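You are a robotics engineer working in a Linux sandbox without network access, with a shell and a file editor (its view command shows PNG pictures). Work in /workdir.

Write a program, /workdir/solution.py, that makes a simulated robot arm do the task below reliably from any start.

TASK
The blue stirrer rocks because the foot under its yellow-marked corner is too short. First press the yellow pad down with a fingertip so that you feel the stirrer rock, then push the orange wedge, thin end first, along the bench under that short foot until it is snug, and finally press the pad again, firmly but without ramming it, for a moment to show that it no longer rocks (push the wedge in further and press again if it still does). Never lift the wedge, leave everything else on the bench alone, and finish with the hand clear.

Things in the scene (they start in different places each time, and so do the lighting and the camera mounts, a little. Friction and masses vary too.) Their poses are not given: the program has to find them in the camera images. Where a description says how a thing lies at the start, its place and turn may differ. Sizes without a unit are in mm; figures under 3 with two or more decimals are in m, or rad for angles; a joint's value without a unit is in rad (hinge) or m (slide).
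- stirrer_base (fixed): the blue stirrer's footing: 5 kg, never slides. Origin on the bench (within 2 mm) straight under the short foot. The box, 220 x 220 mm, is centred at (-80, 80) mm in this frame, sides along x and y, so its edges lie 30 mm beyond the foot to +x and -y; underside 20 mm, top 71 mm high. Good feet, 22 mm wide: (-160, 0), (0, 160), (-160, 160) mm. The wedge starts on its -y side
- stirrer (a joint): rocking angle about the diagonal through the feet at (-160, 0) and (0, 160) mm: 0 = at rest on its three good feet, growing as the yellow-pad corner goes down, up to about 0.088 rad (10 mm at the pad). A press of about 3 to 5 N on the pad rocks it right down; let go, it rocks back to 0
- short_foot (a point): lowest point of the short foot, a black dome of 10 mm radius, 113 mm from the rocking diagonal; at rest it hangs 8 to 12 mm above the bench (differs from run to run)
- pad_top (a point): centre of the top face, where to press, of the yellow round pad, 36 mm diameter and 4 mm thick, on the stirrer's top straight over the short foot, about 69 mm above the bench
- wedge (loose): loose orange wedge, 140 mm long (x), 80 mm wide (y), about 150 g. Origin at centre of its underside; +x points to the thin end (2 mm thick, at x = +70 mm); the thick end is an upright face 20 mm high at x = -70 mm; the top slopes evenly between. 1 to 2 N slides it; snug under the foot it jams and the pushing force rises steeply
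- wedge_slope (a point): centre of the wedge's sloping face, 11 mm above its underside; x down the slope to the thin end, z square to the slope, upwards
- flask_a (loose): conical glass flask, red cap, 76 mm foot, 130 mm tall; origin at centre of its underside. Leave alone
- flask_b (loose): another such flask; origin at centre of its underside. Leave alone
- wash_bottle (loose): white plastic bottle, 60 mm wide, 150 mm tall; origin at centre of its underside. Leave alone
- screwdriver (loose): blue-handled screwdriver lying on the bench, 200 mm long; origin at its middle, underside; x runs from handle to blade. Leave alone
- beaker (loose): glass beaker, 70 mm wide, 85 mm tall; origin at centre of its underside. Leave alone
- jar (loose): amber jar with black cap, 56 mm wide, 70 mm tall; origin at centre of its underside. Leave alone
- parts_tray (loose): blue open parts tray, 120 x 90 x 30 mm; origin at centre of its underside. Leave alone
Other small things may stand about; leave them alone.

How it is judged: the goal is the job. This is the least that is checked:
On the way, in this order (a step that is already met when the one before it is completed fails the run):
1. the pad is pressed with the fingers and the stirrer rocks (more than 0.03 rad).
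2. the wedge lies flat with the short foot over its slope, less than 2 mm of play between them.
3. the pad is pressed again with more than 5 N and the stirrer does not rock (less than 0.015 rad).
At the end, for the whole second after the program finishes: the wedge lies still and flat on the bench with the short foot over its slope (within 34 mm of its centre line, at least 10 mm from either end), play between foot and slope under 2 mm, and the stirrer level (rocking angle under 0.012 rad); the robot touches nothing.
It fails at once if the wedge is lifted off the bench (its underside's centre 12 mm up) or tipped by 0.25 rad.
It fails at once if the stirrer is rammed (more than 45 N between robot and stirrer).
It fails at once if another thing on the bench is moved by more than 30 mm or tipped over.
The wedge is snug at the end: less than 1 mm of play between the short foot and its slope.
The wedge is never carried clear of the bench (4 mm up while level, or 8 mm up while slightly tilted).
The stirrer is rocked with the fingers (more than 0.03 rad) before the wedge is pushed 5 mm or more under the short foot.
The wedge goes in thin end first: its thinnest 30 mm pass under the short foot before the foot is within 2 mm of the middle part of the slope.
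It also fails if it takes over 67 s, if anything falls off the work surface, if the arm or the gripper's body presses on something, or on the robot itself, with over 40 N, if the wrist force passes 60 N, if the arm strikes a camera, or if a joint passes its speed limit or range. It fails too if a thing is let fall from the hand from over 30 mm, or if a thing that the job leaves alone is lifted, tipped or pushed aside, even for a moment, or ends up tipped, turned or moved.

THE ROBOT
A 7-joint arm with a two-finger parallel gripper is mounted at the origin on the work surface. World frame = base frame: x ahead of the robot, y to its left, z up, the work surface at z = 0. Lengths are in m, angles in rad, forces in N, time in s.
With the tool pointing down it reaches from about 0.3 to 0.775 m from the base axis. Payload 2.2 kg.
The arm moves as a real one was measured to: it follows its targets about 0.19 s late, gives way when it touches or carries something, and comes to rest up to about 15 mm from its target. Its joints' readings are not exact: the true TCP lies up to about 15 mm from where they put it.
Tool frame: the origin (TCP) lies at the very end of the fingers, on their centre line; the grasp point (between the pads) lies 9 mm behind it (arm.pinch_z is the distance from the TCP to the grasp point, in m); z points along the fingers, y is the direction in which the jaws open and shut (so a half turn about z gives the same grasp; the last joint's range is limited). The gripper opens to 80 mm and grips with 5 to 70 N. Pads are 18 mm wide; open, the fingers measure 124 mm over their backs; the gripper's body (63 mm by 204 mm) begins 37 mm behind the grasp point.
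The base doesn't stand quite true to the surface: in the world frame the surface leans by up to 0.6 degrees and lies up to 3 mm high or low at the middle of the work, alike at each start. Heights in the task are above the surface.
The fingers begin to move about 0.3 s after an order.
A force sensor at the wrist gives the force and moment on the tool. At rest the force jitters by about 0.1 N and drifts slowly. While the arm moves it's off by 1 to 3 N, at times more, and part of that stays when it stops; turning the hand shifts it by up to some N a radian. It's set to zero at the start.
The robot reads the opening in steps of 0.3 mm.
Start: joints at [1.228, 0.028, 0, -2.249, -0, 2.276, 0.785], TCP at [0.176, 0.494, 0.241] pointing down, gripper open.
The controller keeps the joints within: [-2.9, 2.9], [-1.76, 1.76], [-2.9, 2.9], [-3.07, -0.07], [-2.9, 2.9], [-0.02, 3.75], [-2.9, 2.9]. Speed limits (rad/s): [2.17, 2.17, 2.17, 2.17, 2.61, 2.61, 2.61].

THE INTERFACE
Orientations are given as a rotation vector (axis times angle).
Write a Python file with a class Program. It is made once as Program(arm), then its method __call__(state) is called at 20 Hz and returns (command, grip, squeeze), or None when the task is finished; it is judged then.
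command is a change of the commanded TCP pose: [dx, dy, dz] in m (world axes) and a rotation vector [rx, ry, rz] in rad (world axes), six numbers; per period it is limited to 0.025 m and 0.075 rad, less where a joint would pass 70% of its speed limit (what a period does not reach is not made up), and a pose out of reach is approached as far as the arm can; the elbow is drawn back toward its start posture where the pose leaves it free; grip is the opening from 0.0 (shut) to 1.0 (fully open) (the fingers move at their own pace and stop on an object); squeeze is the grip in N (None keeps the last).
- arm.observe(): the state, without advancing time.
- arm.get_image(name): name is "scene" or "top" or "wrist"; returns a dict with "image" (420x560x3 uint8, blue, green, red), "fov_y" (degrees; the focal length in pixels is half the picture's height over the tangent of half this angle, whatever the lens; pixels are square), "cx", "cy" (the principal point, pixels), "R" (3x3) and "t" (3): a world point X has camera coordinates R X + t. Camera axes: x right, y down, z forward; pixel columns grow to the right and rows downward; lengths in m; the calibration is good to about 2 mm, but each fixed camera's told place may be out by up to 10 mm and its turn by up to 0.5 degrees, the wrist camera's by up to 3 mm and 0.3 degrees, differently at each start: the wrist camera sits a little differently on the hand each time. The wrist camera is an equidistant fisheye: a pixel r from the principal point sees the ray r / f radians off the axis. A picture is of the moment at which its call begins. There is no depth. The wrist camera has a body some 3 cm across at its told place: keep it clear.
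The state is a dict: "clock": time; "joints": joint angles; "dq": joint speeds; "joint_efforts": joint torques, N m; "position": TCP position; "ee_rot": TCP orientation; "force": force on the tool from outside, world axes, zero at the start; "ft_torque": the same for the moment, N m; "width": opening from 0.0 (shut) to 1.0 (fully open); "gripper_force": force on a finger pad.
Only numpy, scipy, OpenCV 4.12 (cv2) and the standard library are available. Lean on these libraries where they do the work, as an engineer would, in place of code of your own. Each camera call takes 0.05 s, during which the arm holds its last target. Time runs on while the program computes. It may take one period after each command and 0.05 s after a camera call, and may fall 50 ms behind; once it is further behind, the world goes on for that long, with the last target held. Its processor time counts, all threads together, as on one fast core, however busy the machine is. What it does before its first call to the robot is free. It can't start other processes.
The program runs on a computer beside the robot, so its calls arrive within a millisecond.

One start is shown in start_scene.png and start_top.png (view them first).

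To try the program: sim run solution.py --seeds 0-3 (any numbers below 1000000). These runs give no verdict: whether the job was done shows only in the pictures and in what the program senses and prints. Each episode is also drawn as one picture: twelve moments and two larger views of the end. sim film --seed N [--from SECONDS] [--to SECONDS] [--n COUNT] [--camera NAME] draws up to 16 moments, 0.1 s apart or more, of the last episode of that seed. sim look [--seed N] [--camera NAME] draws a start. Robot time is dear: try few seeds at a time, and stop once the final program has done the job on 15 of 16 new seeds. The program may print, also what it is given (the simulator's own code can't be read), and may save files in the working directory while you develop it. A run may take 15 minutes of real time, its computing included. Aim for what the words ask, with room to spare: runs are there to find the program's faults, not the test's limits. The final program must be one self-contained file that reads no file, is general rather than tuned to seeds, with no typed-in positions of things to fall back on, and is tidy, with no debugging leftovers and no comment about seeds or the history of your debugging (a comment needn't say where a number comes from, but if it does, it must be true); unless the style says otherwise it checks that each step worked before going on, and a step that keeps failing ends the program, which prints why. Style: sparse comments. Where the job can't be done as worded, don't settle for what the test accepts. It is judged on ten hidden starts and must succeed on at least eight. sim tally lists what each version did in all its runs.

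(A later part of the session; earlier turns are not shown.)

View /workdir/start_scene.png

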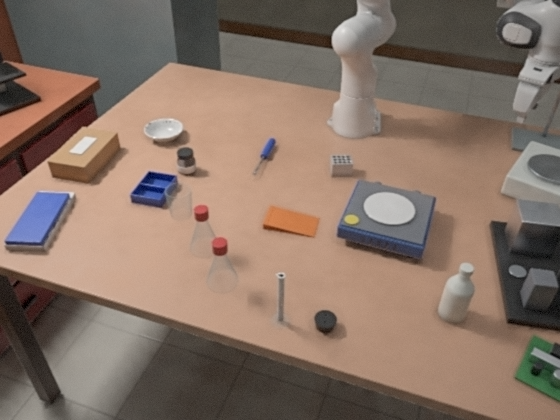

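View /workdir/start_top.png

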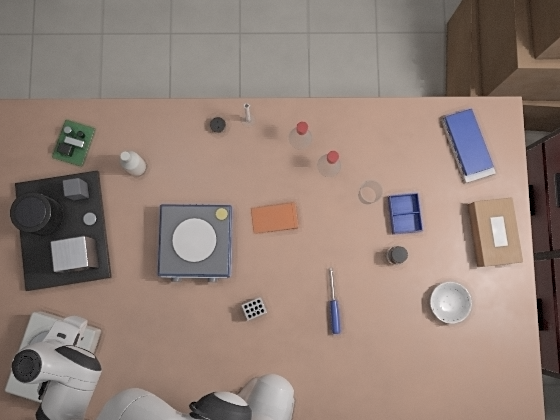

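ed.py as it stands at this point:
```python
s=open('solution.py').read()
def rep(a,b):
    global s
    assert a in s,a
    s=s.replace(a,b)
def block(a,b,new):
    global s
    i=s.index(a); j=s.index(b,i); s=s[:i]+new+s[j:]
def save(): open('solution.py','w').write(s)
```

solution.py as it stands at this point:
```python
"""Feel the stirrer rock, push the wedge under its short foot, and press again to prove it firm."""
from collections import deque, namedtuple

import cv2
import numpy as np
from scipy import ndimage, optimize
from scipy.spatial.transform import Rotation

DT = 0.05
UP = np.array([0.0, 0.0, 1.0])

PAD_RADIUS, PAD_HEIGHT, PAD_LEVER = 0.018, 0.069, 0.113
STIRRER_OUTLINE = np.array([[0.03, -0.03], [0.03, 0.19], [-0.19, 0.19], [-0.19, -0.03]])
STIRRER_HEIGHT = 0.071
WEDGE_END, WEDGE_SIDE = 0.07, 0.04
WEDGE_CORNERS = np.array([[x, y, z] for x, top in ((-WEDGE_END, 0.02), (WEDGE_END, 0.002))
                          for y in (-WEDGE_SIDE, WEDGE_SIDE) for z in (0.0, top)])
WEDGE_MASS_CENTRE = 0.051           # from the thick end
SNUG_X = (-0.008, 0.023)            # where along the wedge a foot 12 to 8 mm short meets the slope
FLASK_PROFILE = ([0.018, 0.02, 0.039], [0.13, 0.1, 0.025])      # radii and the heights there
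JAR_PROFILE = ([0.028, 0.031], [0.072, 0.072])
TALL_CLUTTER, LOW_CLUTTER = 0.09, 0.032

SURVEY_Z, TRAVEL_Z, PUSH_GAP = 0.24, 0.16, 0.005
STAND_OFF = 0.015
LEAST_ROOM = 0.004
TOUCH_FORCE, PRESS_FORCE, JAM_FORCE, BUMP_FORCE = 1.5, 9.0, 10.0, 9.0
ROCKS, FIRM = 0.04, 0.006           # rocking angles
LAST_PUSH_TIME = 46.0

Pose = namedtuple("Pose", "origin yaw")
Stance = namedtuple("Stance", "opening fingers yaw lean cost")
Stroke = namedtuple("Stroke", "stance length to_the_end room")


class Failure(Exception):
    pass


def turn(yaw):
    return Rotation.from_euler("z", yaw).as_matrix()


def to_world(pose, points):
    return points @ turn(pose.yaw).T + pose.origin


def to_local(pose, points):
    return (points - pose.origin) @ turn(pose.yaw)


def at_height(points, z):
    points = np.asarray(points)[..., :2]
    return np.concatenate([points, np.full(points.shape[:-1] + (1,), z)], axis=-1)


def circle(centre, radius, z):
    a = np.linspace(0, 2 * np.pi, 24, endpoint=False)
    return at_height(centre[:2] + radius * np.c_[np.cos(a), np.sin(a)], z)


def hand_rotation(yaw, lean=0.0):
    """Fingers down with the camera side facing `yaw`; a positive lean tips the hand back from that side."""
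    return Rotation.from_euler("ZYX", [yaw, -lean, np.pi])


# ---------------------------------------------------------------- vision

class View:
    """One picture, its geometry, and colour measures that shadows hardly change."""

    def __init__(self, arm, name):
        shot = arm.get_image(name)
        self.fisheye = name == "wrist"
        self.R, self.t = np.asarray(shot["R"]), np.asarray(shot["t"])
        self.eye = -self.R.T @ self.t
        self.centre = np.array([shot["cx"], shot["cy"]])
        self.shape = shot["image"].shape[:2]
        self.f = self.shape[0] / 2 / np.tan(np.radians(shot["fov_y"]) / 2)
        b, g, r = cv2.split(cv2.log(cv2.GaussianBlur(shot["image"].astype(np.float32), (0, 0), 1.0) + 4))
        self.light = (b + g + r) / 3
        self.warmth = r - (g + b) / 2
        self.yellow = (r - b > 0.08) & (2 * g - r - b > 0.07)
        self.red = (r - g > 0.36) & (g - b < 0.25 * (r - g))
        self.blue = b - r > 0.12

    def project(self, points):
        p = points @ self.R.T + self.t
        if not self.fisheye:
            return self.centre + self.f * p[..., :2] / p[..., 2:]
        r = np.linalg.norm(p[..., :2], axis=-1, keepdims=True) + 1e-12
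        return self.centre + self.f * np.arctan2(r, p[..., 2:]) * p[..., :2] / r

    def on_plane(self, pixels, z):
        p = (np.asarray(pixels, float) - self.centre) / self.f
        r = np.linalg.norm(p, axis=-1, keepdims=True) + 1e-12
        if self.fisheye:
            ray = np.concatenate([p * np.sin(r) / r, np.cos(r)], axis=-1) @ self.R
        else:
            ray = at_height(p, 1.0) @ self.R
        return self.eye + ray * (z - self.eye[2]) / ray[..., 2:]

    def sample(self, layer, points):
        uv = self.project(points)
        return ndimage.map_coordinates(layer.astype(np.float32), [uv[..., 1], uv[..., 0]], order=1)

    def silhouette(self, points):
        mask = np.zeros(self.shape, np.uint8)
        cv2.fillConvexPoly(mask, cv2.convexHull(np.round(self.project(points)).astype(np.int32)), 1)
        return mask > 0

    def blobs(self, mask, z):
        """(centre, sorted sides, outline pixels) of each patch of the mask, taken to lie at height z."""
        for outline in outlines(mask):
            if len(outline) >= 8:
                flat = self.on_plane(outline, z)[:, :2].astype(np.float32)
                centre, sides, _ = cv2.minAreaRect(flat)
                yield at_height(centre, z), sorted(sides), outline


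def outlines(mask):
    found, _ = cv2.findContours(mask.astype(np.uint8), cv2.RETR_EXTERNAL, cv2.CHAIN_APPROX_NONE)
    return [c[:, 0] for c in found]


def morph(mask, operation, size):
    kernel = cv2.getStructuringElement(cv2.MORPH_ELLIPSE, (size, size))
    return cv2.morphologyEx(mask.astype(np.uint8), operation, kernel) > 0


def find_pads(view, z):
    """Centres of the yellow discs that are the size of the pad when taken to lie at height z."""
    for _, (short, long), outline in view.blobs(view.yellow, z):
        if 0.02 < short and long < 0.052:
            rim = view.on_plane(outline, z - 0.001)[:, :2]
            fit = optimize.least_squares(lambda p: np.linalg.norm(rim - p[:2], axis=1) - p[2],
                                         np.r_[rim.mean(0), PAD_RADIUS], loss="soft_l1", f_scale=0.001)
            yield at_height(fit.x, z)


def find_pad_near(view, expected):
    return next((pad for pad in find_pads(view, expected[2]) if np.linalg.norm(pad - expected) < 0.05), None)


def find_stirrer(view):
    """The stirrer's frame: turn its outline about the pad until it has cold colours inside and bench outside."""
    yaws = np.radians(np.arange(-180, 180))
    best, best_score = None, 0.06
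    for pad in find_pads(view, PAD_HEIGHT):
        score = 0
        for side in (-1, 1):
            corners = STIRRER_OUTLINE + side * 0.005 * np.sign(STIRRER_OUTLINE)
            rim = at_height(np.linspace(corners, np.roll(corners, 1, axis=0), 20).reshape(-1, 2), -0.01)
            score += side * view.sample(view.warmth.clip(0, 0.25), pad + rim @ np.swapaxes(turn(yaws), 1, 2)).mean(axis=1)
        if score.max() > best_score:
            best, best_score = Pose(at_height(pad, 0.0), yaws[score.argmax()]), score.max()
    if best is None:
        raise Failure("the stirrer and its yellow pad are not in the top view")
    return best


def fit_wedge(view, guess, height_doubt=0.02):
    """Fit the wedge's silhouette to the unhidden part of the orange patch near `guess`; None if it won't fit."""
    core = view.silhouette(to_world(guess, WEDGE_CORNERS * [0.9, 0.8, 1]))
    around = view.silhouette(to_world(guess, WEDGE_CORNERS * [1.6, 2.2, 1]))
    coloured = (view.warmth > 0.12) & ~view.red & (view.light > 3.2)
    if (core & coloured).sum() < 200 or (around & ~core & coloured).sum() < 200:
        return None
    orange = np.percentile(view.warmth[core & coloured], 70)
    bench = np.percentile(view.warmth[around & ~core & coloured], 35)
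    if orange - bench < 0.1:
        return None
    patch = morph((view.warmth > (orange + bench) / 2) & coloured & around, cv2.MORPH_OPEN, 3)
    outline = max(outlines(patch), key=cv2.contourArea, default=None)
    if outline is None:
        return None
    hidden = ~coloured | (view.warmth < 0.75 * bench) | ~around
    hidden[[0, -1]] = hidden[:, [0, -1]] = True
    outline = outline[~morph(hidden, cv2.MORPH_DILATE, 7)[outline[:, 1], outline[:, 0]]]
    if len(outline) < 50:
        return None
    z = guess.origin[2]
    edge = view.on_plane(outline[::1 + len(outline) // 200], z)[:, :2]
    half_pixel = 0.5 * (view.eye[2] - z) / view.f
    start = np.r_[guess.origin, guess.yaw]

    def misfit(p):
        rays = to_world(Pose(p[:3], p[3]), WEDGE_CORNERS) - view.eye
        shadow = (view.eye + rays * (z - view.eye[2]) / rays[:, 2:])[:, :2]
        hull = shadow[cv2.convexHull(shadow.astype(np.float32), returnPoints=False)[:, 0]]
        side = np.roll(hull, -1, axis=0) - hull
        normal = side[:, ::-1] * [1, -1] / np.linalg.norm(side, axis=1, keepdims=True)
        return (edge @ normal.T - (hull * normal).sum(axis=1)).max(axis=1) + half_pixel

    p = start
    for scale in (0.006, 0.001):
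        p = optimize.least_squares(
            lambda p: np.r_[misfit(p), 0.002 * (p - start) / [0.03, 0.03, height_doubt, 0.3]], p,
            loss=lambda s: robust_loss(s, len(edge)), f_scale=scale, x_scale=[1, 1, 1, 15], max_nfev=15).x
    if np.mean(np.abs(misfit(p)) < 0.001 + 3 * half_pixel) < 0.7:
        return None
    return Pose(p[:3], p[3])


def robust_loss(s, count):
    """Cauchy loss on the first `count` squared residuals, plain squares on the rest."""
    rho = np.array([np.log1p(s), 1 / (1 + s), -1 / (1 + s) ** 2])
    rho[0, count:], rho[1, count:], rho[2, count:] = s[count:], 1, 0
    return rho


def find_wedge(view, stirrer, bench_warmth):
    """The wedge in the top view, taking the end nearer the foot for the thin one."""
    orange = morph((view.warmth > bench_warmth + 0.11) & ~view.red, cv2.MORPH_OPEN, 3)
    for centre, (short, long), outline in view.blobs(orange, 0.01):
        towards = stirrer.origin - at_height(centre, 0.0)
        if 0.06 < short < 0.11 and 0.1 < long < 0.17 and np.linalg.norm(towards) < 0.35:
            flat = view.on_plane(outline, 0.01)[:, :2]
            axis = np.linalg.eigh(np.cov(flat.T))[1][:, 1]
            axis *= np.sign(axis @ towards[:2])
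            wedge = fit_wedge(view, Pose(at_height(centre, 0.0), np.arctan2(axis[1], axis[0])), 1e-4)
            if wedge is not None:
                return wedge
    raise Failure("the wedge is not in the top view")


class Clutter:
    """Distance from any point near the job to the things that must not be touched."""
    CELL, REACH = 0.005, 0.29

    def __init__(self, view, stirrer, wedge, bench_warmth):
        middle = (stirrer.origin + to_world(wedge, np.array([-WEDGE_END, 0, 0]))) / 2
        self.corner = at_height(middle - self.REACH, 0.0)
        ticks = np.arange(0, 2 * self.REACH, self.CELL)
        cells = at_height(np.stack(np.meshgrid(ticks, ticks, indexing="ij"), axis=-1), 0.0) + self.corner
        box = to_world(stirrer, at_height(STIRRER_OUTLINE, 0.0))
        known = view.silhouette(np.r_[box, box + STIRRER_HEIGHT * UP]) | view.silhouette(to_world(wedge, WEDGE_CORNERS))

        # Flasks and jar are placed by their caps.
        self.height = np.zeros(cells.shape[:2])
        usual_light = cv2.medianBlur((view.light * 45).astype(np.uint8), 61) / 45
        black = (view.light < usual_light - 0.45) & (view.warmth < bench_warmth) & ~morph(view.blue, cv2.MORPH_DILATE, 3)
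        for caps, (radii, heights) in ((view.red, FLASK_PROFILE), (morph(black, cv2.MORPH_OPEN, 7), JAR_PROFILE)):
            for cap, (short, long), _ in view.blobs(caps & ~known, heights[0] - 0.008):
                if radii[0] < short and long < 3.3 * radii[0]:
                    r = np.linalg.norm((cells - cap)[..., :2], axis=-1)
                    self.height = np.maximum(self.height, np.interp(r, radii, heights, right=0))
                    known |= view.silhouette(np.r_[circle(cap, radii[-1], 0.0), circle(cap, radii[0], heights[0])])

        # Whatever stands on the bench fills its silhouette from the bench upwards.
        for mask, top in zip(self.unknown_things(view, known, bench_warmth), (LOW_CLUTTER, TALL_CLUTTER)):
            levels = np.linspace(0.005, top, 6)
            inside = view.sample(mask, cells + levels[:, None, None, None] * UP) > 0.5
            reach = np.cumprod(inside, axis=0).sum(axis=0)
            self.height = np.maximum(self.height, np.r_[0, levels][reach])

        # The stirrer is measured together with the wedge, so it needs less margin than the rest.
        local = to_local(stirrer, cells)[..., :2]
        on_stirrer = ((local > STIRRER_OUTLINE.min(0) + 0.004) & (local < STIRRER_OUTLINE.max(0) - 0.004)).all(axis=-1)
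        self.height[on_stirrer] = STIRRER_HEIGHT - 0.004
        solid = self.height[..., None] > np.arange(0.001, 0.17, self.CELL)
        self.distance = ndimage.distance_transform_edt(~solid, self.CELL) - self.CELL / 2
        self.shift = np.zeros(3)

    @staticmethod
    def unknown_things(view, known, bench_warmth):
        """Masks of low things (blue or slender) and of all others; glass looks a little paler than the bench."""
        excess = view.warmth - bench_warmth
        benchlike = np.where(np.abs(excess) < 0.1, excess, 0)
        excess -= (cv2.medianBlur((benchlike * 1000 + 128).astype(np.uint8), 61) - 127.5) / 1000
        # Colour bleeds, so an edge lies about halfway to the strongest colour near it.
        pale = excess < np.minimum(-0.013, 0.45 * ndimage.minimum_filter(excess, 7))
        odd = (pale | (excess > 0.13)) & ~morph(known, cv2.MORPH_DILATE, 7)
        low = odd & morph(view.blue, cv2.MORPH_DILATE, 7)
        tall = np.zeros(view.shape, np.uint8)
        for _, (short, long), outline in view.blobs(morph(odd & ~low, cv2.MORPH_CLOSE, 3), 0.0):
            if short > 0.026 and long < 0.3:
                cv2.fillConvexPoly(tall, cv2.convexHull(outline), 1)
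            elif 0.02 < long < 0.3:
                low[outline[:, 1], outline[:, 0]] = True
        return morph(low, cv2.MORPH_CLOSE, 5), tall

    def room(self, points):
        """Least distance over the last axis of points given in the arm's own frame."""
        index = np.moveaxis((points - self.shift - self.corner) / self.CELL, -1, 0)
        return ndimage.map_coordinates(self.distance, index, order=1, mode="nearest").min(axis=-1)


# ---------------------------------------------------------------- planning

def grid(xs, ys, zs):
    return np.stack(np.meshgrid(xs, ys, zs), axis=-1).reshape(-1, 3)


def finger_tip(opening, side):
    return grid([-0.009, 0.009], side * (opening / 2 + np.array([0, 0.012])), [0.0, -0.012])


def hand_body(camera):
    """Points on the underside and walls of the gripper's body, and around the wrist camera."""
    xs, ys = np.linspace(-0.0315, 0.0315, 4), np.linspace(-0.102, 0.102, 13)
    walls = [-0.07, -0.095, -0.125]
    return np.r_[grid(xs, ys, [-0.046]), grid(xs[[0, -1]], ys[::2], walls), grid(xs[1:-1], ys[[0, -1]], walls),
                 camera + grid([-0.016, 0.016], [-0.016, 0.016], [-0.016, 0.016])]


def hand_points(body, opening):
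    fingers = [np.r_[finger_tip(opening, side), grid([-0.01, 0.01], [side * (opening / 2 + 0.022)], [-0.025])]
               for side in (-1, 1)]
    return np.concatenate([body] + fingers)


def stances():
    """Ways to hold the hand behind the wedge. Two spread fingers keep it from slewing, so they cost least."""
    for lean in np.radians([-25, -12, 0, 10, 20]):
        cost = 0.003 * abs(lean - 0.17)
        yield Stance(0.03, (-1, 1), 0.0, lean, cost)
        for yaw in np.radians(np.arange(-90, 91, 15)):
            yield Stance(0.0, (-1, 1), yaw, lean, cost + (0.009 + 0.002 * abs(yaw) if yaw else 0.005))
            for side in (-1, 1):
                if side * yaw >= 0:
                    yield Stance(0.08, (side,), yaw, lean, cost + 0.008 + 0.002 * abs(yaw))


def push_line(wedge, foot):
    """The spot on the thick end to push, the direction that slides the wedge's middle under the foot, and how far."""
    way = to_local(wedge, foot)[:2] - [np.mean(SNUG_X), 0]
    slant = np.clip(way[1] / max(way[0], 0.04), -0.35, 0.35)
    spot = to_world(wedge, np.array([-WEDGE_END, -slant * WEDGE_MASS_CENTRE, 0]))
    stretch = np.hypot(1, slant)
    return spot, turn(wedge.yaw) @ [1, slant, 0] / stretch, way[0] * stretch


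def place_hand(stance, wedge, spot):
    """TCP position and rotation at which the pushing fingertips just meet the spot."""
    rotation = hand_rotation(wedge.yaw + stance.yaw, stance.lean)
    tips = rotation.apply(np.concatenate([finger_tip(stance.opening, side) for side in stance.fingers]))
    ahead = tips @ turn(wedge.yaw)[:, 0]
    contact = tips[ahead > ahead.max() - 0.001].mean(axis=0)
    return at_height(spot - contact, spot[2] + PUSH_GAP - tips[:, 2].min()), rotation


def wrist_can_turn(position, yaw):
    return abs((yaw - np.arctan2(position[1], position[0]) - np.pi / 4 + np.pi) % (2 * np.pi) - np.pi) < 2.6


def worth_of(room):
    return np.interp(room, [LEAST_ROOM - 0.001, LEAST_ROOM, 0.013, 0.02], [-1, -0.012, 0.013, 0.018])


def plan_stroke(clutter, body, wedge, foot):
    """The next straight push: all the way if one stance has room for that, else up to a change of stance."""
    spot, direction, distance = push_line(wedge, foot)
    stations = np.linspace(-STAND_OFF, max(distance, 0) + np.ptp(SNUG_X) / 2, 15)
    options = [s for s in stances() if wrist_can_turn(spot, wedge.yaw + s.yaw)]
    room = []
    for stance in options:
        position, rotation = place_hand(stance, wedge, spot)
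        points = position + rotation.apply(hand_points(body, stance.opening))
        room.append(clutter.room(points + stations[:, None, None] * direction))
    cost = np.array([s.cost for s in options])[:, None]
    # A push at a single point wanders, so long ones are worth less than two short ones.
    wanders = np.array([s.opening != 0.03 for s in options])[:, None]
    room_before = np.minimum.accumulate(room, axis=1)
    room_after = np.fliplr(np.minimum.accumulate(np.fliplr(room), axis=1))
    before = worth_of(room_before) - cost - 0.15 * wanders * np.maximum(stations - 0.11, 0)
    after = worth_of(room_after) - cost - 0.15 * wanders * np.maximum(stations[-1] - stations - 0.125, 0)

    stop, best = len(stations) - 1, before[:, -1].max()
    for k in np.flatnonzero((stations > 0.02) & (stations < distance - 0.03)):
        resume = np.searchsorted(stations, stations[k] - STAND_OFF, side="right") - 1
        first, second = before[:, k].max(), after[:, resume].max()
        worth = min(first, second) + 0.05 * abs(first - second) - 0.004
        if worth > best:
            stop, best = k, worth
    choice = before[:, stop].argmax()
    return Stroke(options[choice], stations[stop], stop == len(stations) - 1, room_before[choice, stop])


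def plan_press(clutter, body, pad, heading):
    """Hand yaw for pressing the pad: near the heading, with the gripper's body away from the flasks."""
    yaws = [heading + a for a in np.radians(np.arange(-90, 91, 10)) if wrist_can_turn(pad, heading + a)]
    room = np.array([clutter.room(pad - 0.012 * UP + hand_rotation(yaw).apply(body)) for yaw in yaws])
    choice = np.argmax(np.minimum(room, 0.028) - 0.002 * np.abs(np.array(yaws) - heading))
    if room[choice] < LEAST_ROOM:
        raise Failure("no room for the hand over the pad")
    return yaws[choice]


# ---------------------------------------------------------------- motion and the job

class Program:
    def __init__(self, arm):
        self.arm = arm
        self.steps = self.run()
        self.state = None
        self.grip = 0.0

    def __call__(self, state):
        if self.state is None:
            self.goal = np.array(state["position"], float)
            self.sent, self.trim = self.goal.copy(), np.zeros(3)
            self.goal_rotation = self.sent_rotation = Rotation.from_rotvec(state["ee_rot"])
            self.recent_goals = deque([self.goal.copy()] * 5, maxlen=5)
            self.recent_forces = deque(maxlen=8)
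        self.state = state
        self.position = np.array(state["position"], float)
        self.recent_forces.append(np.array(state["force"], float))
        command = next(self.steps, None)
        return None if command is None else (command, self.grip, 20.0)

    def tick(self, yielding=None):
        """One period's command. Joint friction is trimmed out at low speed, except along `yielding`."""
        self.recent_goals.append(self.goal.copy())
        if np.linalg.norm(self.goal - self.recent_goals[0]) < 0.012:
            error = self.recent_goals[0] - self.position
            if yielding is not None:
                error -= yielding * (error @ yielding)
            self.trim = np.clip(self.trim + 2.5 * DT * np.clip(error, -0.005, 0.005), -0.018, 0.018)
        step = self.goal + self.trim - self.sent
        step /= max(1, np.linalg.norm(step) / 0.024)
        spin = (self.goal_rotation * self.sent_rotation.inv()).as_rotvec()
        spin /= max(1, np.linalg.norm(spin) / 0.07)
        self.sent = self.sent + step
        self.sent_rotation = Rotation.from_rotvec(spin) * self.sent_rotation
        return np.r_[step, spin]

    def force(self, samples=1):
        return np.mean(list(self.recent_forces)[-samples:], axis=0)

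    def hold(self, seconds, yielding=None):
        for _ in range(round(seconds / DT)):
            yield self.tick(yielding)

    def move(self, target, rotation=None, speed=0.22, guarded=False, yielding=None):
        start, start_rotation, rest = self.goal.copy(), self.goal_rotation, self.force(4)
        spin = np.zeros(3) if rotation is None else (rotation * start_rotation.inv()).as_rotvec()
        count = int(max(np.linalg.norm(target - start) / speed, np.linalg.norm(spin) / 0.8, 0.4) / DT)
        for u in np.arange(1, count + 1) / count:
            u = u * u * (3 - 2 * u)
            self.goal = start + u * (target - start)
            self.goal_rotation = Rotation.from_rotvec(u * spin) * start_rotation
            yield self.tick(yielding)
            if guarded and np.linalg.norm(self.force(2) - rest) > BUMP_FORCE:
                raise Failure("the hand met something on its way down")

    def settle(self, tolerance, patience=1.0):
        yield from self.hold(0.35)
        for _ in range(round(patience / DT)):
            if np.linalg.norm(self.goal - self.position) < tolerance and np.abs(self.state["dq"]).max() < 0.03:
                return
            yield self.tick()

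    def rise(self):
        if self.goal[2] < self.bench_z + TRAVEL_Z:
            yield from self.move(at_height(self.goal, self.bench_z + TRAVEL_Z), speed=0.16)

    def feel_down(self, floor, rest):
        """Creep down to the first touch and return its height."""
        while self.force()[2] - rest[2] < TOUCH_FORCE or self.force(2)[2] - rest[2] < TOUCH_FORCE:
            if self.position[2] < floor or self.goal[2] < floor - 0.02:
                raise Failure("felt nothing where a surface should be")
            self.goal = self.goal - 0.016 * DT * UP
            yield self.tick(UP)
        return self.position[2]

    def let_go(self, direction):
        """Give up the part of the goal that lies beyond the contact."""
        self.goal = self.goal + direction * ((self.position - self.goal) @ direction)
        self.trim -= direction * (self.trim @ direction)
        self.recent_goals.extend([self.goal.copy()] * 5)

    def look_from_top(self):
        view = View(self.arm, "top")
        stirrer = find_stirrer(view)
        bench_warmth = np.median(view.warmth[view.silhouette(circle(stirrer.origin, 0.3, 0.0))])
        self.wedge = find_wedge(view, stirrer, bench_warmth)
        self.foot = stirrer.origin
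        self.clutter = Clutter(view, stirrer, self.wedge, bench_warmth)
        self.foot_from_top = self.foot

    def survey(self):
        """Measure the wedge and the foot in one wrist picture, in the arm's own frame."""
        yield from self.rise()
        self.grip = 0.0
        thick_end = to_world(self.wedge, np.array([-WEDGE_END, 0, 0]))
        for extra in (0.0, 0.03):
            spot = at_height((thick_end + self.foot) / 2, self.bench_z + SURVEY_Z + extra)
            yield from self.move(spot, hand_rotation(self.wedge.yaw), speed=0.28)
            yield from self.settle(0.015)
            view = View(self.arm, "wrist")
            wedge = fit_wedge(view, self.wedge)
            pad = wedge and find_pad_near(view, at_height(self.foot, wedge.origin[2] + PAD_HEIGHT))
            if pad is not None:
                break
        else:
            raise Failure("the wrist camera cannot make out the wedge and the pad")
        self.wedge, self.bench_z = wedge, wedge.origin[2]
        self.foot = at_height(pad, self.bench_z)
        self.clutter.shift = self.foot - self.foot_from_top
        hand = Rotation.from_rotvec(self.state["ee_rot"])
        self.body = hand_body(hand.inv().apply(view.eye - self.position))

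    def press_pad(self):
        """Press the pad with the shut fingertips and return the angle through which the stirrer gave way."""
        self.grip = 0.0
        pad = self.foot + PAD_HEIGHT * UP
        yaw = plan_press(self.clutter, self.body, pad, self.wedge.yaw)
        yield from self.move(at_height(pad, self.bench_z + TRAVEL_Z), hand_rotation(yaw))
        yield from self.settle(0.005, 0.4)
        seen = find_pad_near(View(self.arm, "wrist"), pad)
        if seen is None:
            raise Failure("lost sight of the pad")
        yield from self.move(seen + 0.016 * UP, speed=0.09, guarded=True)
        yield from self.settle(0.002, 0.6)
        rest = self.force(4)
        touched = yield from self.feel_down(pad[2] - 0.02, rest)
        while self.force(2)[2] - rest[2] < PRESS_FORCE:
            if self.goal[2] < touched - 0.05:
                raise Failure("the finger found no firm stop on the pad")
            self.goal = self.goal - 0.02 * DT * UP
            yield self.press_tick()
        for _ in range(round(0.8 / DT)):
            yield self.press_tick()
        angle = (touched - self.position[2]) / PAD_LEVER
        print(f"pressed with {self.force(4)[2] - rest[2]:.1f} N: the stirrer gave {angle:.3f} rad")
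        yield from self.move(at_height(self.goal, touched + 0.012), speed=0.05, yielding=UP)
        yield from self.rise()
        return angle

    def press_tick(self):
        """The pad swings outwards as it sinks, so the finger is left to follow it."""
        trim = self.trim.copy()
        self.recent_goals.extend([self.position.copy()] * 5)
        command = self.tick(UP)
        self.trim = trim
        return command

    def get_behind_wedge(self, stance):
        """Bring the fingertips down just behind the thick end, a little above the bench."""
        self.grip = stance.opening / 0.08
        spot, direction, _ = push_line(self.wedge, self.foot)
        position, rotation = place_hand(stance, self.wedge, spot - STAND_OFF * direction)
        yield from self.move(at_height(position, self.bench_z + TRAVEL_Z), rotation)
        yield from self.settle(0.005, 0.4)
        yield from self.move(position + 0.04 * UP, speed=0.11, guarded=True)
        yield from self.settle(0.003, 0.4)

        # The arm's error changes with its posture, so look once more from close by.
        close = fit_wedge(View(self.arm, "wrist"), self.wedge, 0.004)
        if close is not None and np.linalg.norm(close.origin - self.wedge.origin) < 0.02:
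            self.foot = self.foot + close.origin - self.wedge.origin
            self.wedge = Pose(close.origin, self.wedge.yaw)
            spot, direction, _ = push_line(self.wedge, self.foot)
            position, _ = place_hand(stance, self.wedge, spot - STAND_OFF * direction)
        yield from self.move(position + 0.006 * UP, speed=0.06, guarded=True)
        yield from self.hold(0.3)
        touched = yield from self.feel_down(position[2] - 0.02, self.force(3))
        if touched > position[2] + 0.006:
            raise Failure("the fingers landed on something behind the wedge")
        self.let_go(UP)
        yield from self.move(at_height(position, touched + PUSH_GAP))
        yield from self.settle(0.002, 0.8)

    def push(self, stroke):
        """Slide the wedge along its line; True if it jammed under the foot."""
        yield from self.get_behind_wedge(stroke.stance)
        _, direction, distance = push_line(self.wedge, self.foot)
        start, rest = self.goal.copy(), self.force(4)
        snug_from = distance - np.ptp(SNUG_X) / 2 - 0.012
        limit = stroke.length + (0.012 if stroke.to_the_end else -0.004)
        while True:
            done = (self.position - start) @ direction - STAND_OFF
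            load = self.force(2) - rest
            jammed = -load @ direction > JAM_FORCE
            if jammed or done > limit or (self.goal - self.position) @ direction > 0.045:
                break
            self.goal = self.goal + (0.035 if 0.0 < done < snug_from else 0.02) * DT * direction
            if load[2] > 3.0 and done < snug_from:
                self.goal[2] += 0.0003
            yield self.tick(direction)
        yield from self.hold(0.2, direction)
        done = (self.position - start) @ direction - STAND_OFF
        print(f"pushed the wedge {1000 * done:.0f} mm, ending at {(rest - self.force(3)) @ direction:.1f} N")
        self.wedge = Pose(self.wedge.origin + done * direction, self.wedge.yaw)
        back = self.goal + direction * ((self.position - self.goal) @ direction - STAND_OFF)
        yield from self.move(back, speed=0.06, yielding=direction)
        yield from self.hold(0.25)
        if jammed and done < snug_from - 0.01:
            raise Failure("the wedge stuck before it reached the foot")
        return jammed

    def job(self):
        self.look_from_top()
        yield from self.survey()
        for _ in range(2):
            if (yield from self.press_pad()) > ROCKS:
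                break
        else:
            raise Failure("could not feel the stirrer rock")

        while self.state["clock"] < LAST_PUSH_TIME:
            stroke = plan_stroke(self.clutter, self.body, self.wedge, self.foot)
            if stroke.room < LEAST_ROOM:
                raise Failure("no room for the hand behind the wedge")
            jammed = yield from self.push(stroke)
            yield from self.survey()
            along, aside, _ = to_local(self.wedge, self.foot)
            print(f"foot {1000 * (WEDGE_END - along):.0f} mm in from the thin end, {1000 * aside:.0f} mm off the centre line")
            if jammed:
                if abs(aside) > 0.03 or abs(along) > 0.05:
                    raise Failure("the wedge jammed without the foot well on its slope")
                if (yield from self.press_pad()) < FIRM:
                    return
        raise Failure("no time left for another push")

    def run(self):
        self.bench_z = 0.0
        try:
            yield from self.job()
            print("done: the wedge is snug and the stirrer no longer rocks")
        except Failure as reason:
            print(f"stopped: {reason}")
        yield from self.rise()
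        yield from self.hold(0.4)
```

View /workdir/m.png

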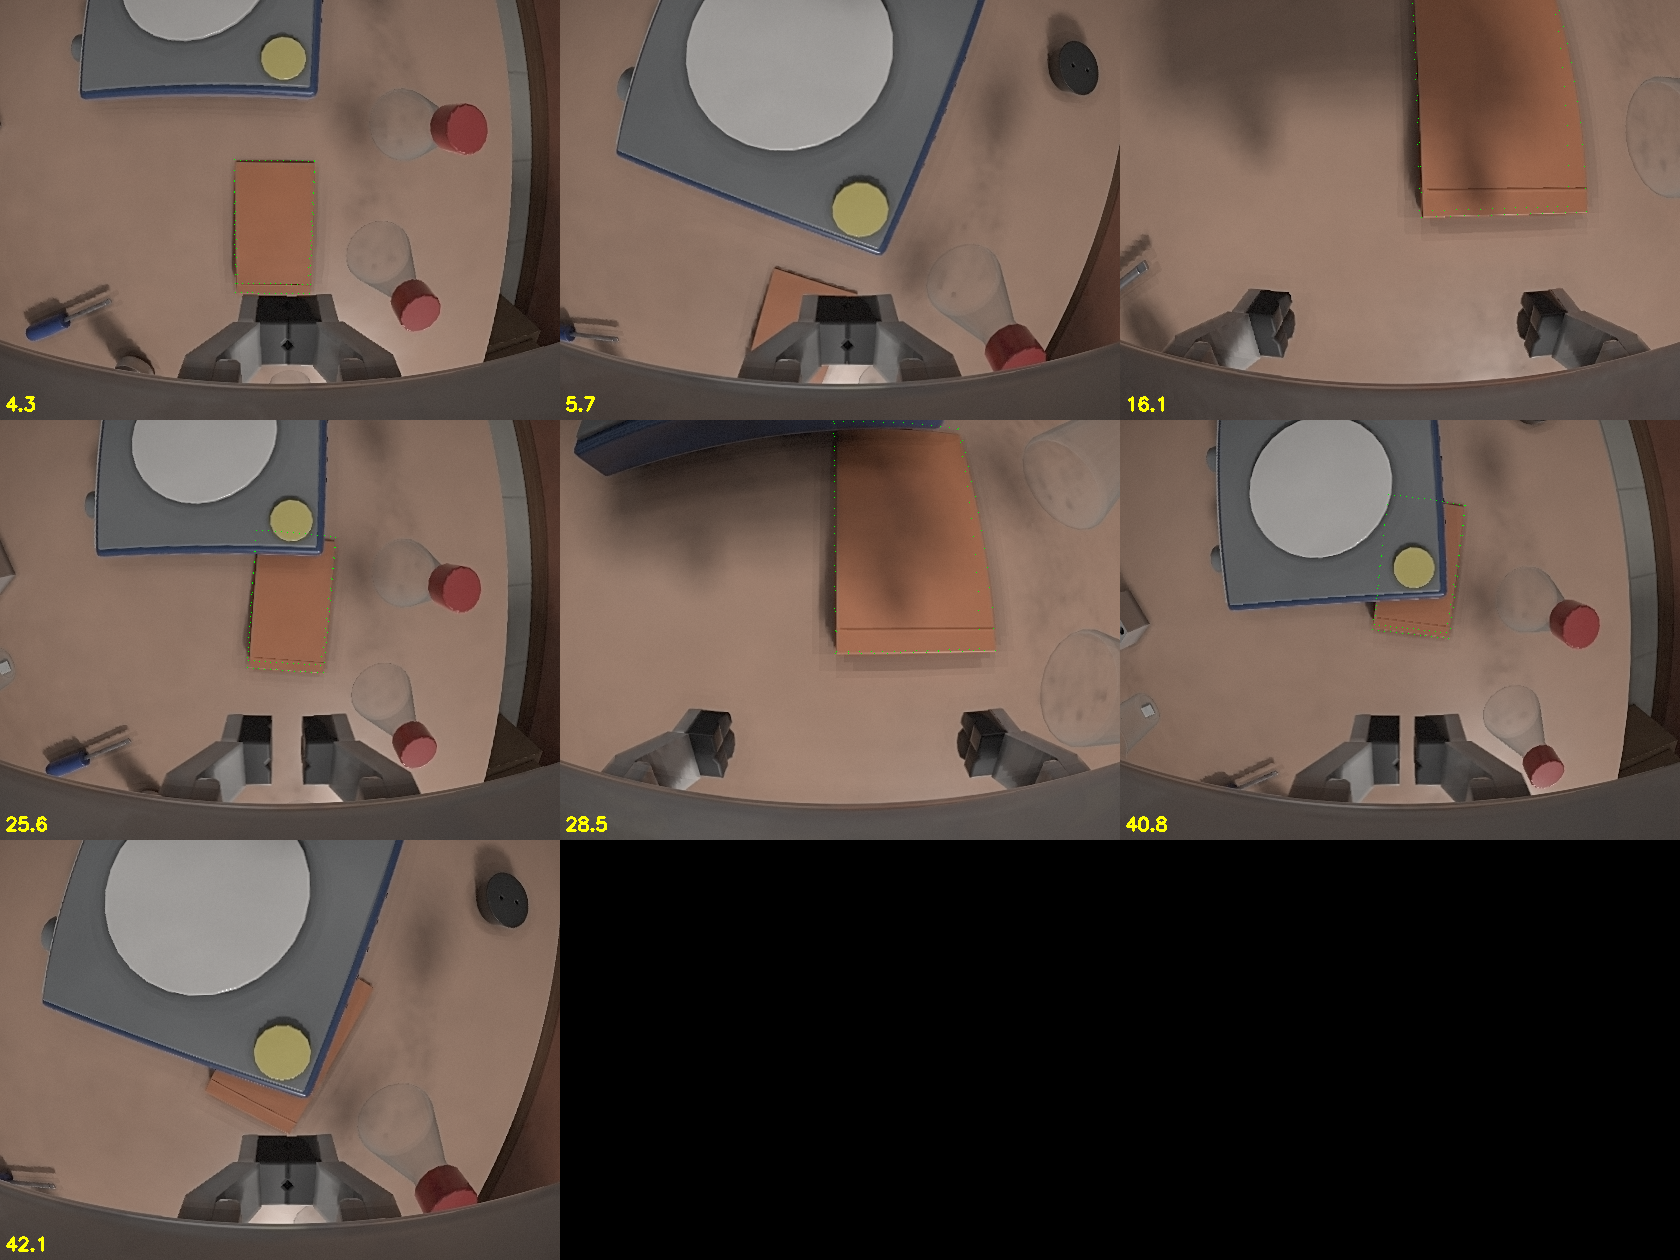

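```bash
cd /workdir; python3 - <<'E'
from ed import *
rep("UP = np.array([0.0, 0.0, 1.0])\n","UP = np.array([0.0, 0.0, 1.0])\nALL_AXES, NO_AXES = np.eye(3), np.zeros((3, 3))\n")
rep("SURVEY_Z, TRAVEL_Z, PUSH_GAP = 0.24, 0.16, 0.005\nSTAND_OFF = 0.015\n","TRAVEL_Z, CLEAR_Z, PUSH_GAP = 0.16, 0.09, 0.006     # above CLEAR_Z only the fingers reach down among the flasks\nSTAND_OFF = 0.014\n")
rep("1.5, 9.0, 10.0, 9.0","1.5, 9.0, 7.5, 9.0")
rep('"opening fingers yaw lean cost"','"opening fingers yaw lean stand_off cost"')
rep("def circle(",'''def across(direction):
    return ALL_AXES - np.outer(direction, direction) / (direction @ direction + 1e-12)


def circle(''')
rep("    half_pixel = 0.5 * (view.eye[2] - z) / view.f\n","    pixel = (view.eye[2] - z) / view.f\n")
rep(".max(axis=1) + half_pixel",".max(axis=1)")
rep("< 0.001 + 3 * half_pixel)","< 0.001 + 1.5 * pixel)")
block("def stances","def push_line",'''def stances():
    """Ways to hold the hand behind the wedge. Two spread fingers keep it from slewing, so they cost least."""
    for lean in np.radians([-25, -12, 0, 10, 20]):
        cost = 0.003 * abs(lean - 0.17)
        stand_off = STAND_OFF / 2 if lean < -0.3 else STAND_OFF
        yield Stance(SPREAD, (-1, 1), 0.0, lean, stand_off, cost)
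        for yaw in np.radians(np.arange(-90, 91, 15)):
            yield Stance(0.0, (-1, 1), yaw, lean, stand_off, cost + (0.009 + 0.002 * abs(yaw) if yaw else 0.005))
            for side in (-1, 1):
                if side * yaw >= 0:
                    yield Stance(FULLY_OPEN, (side,), yaw, lean, stand_off, cost + 0.008 + 0.002 * abs(yaw))


''')
rep("STAND_OFF = 0.014\n","STAND_OFF = 0.014\nSPREAD, FULLY_OPEN = 0.03, 0.08\n")
rep("s.opening != 0.03","s.opening != SPREAD")
rep("points + stations[:, None, None] * direction","points + stations.clip(-stance.stand_off)[:, None, None] * direction")
rep("    return yaws[choice]\n","    return yaws[choice], room[choice]\n")
block("# ---------------------------------------------------------------- motion","\0" if False else "        yield from self.hold(0.4)",'''# ---------------------------------------------------------------- motion and the job

def careful_speed(room):
    """The hand strays sideways on quick vertical moves, so these are slower where there is little room."""
    return np.interp(room, [0.008, 0.025], [0.045, 0.09])


class Program:
    def __init__(self, arm):
        self.arm = arm
        self.steps = self.run()
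        self.state = None
        self.grip = 0.0
        self.bench_z, self.bench_felt = 0.0, False
        self.room = 0.0

    def __call__(self, state):
        self.position = np.array(state["position"], float)
        if self.state is None:
            self.goal, self.sent, self.trim = self.position.copy(), self.position.copy(), np.zeros(3)
            self.goal_rotation = self.sent_rotation = Rotation.from_rotvec(state["ee_rot"])
            self.recent_goals = deque(maxlen=5)
            self.recent_forces = deque(maxlen=4)
        self.state = state
        self.recent_forces.append(np.array(state["force"], float))
        command = next(self.steps, None)
        return None if command is None else (command, self.grip, 20.0)

    def tick(self, held):
        """One period's command. The arm's sag and joint friction are trimmed out along the `held` axes."""
        self.recent_goals.append(self.goal.copy())
        error = np.clip(held @ (self.recent_goals[0] - self.position), -0.006, 0.006)
        self.trim = np.clip(self.trim + 2.5 * DT * error, -0.018, 0.018)
        step = self.goal + self.trim + 0.4 * error - self.sent
        step /= max(1, np.linalg.norm(step) / 0.024)
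        spin = (self.goal_rotation * self.sent_rotation.inv()).as_rotvec()
        spin /= max(1, np.linalg.norm(spin) / 0.07)
        self.sent = self.sent + step
        self.sent_rotation = Rotation.from_rotvec(spin) * self.sent_rotation
        return np.r_[step, spin]

    def force(self, samples=4):
        return np.mean(list(self.recent_forces)[-samples:], axis=0)

    def hold(self, seconds, held):
        for _ in range(round(seconds / DT)):
            yield self.tick(held)

    def move(self, target, rotation=None, speed=0.2, guarded=False):
        start, start_rotation, rest = self.goal.copy(), self.goal_rotation, self.force()
        spin = np.zeros(3) if rotation is None else (rotation * start_rotation.inv()).as_rotvec()
        held = across(target - start) if rotation is None else NO_AXES
        count = int(max(np.linalg.norm(target - start) / speed, np.linalg.norm(spin) / 0.8, 0.4) / DT)
        for u in np.arange(1, count + 1) / count:
            u = u * u * (3 - 2 * u)
            self.goal = start + u * (target - start)
            self.goal_rotation = Rotation.from_rotvec(u * spin) * start_rotation
            yield self.tick(held)
            if guarded and np.linalg.norm(self.force(2) - rest) > BUMP_FORCE:
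                raise Failure("the hand met something on its way down")

    def settle(self, tolerance, patience):
        yield from self.hold(0.25, NO_AXES)
        for _ in range(round(patience / DT)):
            if np.linalg.norm(self.goal - self.position) < tolerance and np.abs(self.state["dq"]).max() < 0.04:
                return
            yield self.tick(ALL_AXES)

    def wait_for_fingers(self):
        for _ in range(round(2.0 / DT)):
            if abs(self.state["width"] - self.grip) < 0.03:
                return
            yield self.tick(ALL_AXES)
        raise Failure("the fingers did not reach their opening")

    def rise(self):
        """Straight up to travelling height, slowly while the gripper's body is among the glassware."""
        speed = 0.0
        while self.goal[2] < self.bench_z + TRAVEL_Z:
            limit = careful_speed(self.room) if self.position[2] < self.bench_z + CLEAR_Z - 0.02 else 0.16
            speed = min(speed + 0.5 * DT, limit)
            self.goal = self.goal + speed * DT * UP
            yield self.tick(across(UP))

    def look_from_top(self):
        view = View(self.arm, "top")
        stirrer = find_stirrer(view)
        bench_warmth = np.median(view.warmth[view.silhouette(circle(stirrer.origin, 0.3, 0.0))])
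        self.wedge = find_wedge(view, stirrer, bench_warmth)
        self.foot = stirrer.origin
        self.clutter = Clutter(view, stirrer, self.wedge, bench_warmth)

    def measure(self, view):
        """Find the wedge and the foot in one wrist picture, in the arm's own frame."""
        guess = Pose(at_height(self.wedge.origin, self.bench_z), self.wedge.yaw)
        wedge = fit_wedge(view, guess, 1e-4 if self.bench_felt else 0.02)
        pad = wedge and find_pad_near(view, at_height(self.foot, wedge.origin[2] + PAD_HEIGHT))
        if pad is None:
            return False
        self.wedge, self.bench_z = wedge, wedge.origin[2]
        self.foot = self.clutter.foot = at_height(pad, self.bench_z)
        return True

    def survey(self):
        yield from self.rise()
        self.grip = 0.0
        way = self.foot - to_world(self.wedge, np.array([-WEDGE_END, 0, 0]))
        span = np.linalg.norm(way)
        spot = self.foot - way * max(0.5, 0.08 / span)
        for extra in (0.0, 0.05):
            height = self.bench_z + max(TRAVEL_Z + 0.01, 1.1 * span) + extra
            yield from self.move(at_height(spot, height), hand_rotation(self.wedge.yaw), speed=0.28 if span > 0.17 else 0.15)
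            yield from self.settle(0.015, 0.8)
            view = View(self.arm, "wrist")
            if self.measure(view):
                hand = Rotation.from_rotvec(self.state["ee_rot"])
                self.body = hand_body(hand.inv().apply(view.eye - self.position))
                return view
        raise Failure("the wrist camera cannot make out the wedge and the pad")

    def press_pad(self):
        """Press the pad with the shut fingertips and return the angle through which the stirrer gave way."""
        pad = self.foot + PAD_HEIGHT * UP
        yaw, self.room = plan_press(self.clutter, self.body, pad, self.wedge.yaw)
        yield from self.move(at_height(pad, self.bench_z + TRAVEL_Z), hand_rotation(yaw), speed=0.16)
        yield from self.settle(0.006, 0.4)
        pad = find_pad_near(View(self.arm, "wrist"), pad)
        if pad is None:
            raise Failure("lost sight of the pad")
        yield from self.wait_for_fingers()
        yield from self.move(pad + (0.009 if self.bench_felt else 0.014) * UP, speed=0.09, guarded=True)
        yield from self.settle(0.003, 0.4)

        # Once in touch nothing is held, as the pad swings outwards when it sinks.
        rest, touched = self.force(), None
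        while touched is None or self.force(2)[2] - rest[2] < PRESS_FORCE:
            if touched is None and min(self.force(1)[2], self.force(2)[2]) - rest[2] > TOUCH_FORCE:
                touched = self.position[2]
            if self.position[2] < pad[2] - 0.03 or self.goal[2] < pad[2] - 0.06:
                raise Failure("the finger found no firm stop on the pad")
            self.goal = self.goal - (0.016 if touched is None else 0.022) * DT * UP
            yield self.tick(across(UP) if touched is None else NO_AXES)
        yield from self.hold(0.8, NO_AXES)
        angle = (touched - self.position[2]) / PAD_LEVER
        print(f"pressed with {self.force()[2] - rest[2]:.1f} N: the stirrer gave {angle:.3f} rad")
        if not self.bench_felt and angle > ROCKS:
            self.bench_z, self.bench_felt = touched - PAD_HEIGHT, True
        yield from self.move(at_height(self.goal, touched + 0.008), speed=0.05)
        yield from self.rise()
        return angle

    def get_behind_wedge(self, stance):
        """Bring the fingertips down just behind the thick end, a little above the bench."""
        def start_pose():
            spot, direction, _ = push_line(self.wedge, self.foot)
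            return place_hand(stance, self.wedge, spot - stance.stand_off * direction)

        self.grip = stance.opening / FULLY_OPEN
        position, rotation = start_pose()
        yield from self.move(at_height(position, self.bench_z + TRAVEL_Z), rotation, speed=0.18)
        yield from self.move(at_height(position, self.bench_z + CLEAR_Z), speed=0.12, guarded=True)
        yield from self.settle(0.004, 0.5)
        yield from self.wait_for_fingers()

        # The arm's error changes with its posture, so look once more from close by.
        close = fit_wedge(View(self.arm, "wrist"), self.wedge, 0.001)
        if close is not None and np.linalg.norm(close.origin - self.wedge.origin) < 0.015:
            self.foot = self.foot + close.origin - self.wedge.origin
            self.wedge = Pose(close.origin, self.wedge.yaw)
            position, _ = start_pose()
        yield from self.move(position, speed=0.8 * careful_speed(self.room), guarded=True)
        yield from self.settle(0.002, 0.5)

    def push(self, stroke):
        """Slide the wedge along its line; True if it jammed under the foot."""
        self.room = stroke.room
        yield from self.get_behind_wedge(stroke.stance)
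        _, direction, distance = push_line(self.wedge, self.foot)
        contact, rest = self.goal + stroke.stance.stand_off * direction, self.force()
        snug_from = distance - np.ptp(SNUG_X) / 2 - 0.008
        limit = stroke.length + (0.016 if stroke.to_the_end else -0.006)
        while True:
            done = (self.position - contact) @ direction
            load = self.force(2) - rest
            jammed = -load @ direction > JAM_FORCE
            if jammed or done > limit or (self.goal - self.position) @ direction > 0.045:
                break
            self.goal = self.goal + (0.035 if -0.004 < done < snug_from else 0.022) * DT * direction
            if load[2] > 2.5 and done < snug_from:
                self.goal[2] += 0.0003
            yield self.tick(across(direction))
        yield from self.hold(0.25, across(direction))
        done = (self.position - contact) @ direction
        print(f"pushed the wedge {1000 * done:.0f} mm, ending at {(rest - self.force(3)) @ direction:.1f} N")
        self.wedge = Pose(self.wedge.origin + done * direction, self.wedge.yaw)
        yield from self.move(self.goal + direction * ((self.position - self.goal) @ direction - STAND_OFF), speed=0.06)
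        yield from self.hold(0.25, across(direction))
        if jammed and done < snug_from - 0.015:
            raise Failure("the wedge stuck before it reached the foot")
        return jammed

    def job(self):
        self.look_from_top()
        for _ in range(2):
            view = yield from self.survey()
            if (yield from self.press_pad()) > ROCKS:
                break
        else:
            raise Failure("could not feel the stirrer rock")
        if not self.measure(view):      # again, now that touch has given the bench's height
            yield from self.survey()

        while self.state["clock"] < LAST_PUSH_TIME:
            stroke = plan_stroke(self.clutter, self.body, self.wedge, self.foot)
            if stroke.room < LEAST_ROOM:
                raise Failure("no room for the hand behind the wedge")
            jammed = yield from self.push(stroke)
            yield from self.survey()
            along, aside, _ = to_local(self.wedge, self.foot)
            print(f"foot {1000 * (WEDGE_END - along):.0f} mm in from the thin end, {1000 * aside:.0f} mm off the centre line")
            if jammed:
                if abs(aside) > 0.03 or abs(along) > 0.05:
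                    raise Failure("the wedge jammed without the foot well on its slope")
                if (yield from self.press_pad()) < FIRM:
                    return
        raise Failure("no time left for another push")

    def run(self):
        try:
            yield from self.job()
            print("done: the wedge is snug and the stirrer no longer rocks")
        except Failure as reason:
            print(f"stopped: {reason}")
        yield from self.rise()
''')
rep("        yield from self.hold(0.4)","        yield from self.hold(0.4, NO_AXES)")
rep("        self.shift = np.zeros(3)\n","        self.foot_from_top = self.foot = stirrer.origin\n")
rep('"""Least distance over the last axis of points given in the arm\'s own frame."""','"""Least distance over the last axis of points, given in the frame in which `self.foot` was measured."""')
rep("(points - self.shift - self.corner)","(points - self.foot + self.foot_from_top - self.corner)")
save()
E
python3 - <<'E'
s=open('/workdir/wrap.py').read()
i=s.index("    def feel_down"); j=s.index("    def __call__")
s=s[:i]+'''    def press_pad(s):
        z=s.bench_z; r=yield from super().press_pad(); print('  bench %.1f -> %.1f room %.0f t=%.1f'%(z*1e3,s.bench_z*1e3,s.room*1e3,s.state['clock'])); return r
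    def run(s):
        s.arm.get_image('scene'); yield from super().run(); s.arm.get_image('scene'); s.arm.get_image('top')
'''+s[j:]
open('/workdir/wrap.py','w').write(s)
E
OMP_NUM_THREADS=1 python3 off.py 6 7 9 17 25 32 36 | cut -c1-200
cat solution.py wrap.py > dev.py; for s in 9 17 32; do sim run dev.py --seeds $s; done
```

```text
seed 9: ran (39.92 s, 0.22 s of it while the program computed)
  peaks (forces smoothed over 0.04 s; joint_speed as a share of its limit): {'wrist_N': 10.93, 'joint_speed': 0.52}
  printed:
      fit t=0.1 (array([ 654.4, -188.3,   -0. ]), array([-0.2,  0.4, -0. ]), np.float64(-0.8))
      fit t=4.1 (array([ 646.7, -205. ,    5.6]), array([ -7.7, -16.7,   5.6]), np.float64(0.3))
    pressed with 9.9 N: the stirrer gave 0.093 rad
      bench 5.6 -> 5.0 room 32 t=11.2
      fit t=5.2 (array([ 646.6, -205.2,    5. ]), array([-0.1, -0.2,  0. ]), np.float64(-0.1))
      plan 0.08 (1,) 60 -25 len 101 room 12 False
      fit t=13.9 (array([ 641.2, -194.7,    3.1]), array([-5.4, 10.5, -1.9]), np.float64(2.2))
    pushed the wedge 103 mm, ending at 0.1 N
      fit t=25.1 (array([649.9, -97.6,   5. ]), array([ 9.3, -5.6, -0. ]), np.float64(-6.6))
    foot 20 mm in from the thin end, 17 mm off the centre line
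      plan 0.08 (1,) 15 10 len 61 room 22 True
      fit t=27.1 (array([646.2, -95.6,   3.9]), array([-3.7,  2. , -1.1]), np.float64(0.2))
    pushed the wedge 68 mm, ending at 8.6 N
      fit t=37.4 None
      fit t=38.1 None
    stopped: the wrist camera cannot make out the wedge and the pad
    d/r_21893896.pkl
seed 9 drawn, picture: /workdir/pics/film_4_9.png
1 run
seed 17: ran (12.98 s, 0.13 s of it while the program computed)
  peaks (forces smoothed over 0.04 s; joint_speed as a share of its limit): {'wrist_N': 13.2, 'joint_speed': 0.34}
  printed:
      fit t=0.1 (array([ 437. , -195.6,   -0. ]), array([ 0.6, -0.2, -0. ]), np.float64(0.8))
      fit t=3.9 (array([ 453. , -214.9,    4.3]), array([ 16. , -19.3,   4.3]), np.float64(1.1))
    pressed with 11.7 N: the stirrer gave 0.092 rad
      bench 4.3 -> 1.7 room 35 t=11.2
      fit t=5.2 (array([ 452.9, -215.9,    1.7]), array([-0.1, -1. ,  0. ]), np.float64(0.1))
      plan 0.03 (-1, 1) 0 10 len 60 room -3 False
    stopped: no room for the hand behind the wedge
    d/r_21896014.pkl
seed 17 drawn, picture: /workdir/pics/film_5_17.png
1 run
seed 32: ran (38.68 s, 0.28 s of it while the program computed)
  peaks (forces smoothed over 0.04 s; joint_speed as a share of its limit): {'wrist_N': 10.85, 'joint_speed': 0.44}
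  printed:
      fit t=0.1 (array([ 670.4, -159.2,   -0. ]), array([-0.2,  0.7, -0. ]), np.float64(-2.0))
      fit t=4.1 (array([ 673.4, -192.9,    4.3]), array([  3. , -33.7,   4.3]), np.float64(-0.0))
    pressed with 10.0 N: the stirrer gave 0.091 rad
      bench 4.3 -> 5.0 room 35 t=11.1
      fit t=5.2 (array([ 673.3, -192.8,    5. ]), array([-0.1,  0.2, -0. ]), np.float64(-0.0))
      plan 0.08 (1,) 0 -25 len 75 room 9 False
      fit t=13.7 (array([ 673.2, -184.6,    5.6]), array([-0.1,  8.1,  0.6]), np.float64(0.4))
    pushed the wedge 76 mm, ending at 0.1 N
      fit t=23.2 (array([ 646.8, -117.7,    5. ]), array([-5.5, -6.6, -0. ]), np.float64(2.3))
    foot -10 mm in from the thin end, 4 mm off the centre line
      plan 0.08 (1,) 0 20 len 88 room 25 True
      fit t=25.2 (array([ 640.7, -117. ,    2.9]), array([-6.2,  0.7, -2.1]), np.float64(0.6))
    pushed the wedge 97 mm, ending at 8.6 N
      fit t=36.1 None
      fit t=36.9 None
    stopped: the wrist camera cannot make out the wedge and the pad
    d/r_21902521.pkl
seed 32 drawn, picture: /workdir/pics/film_6_32.png
1 run
Traceback (most recent call last):
  File "/workdir/off.py", line 30, in <module>
    print(s,f'{t1-t:.2f} {t2-t1:.2f}',S.to_local(P.wedge,P.foot)[:2]*1000//1,f'r{np.linalg.norm(S.push_line(P.wedge,P.foot)[0]):.2f} press{np.degrees(y-P.wedge.yaw):.0f}',txt)
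                                                                                                                                          ^^^^^^^^^^^^^^^^^^^^^^^^^^^^^^^
TypeError: unsupported format string passed to numpy.ndarray.__format__
```

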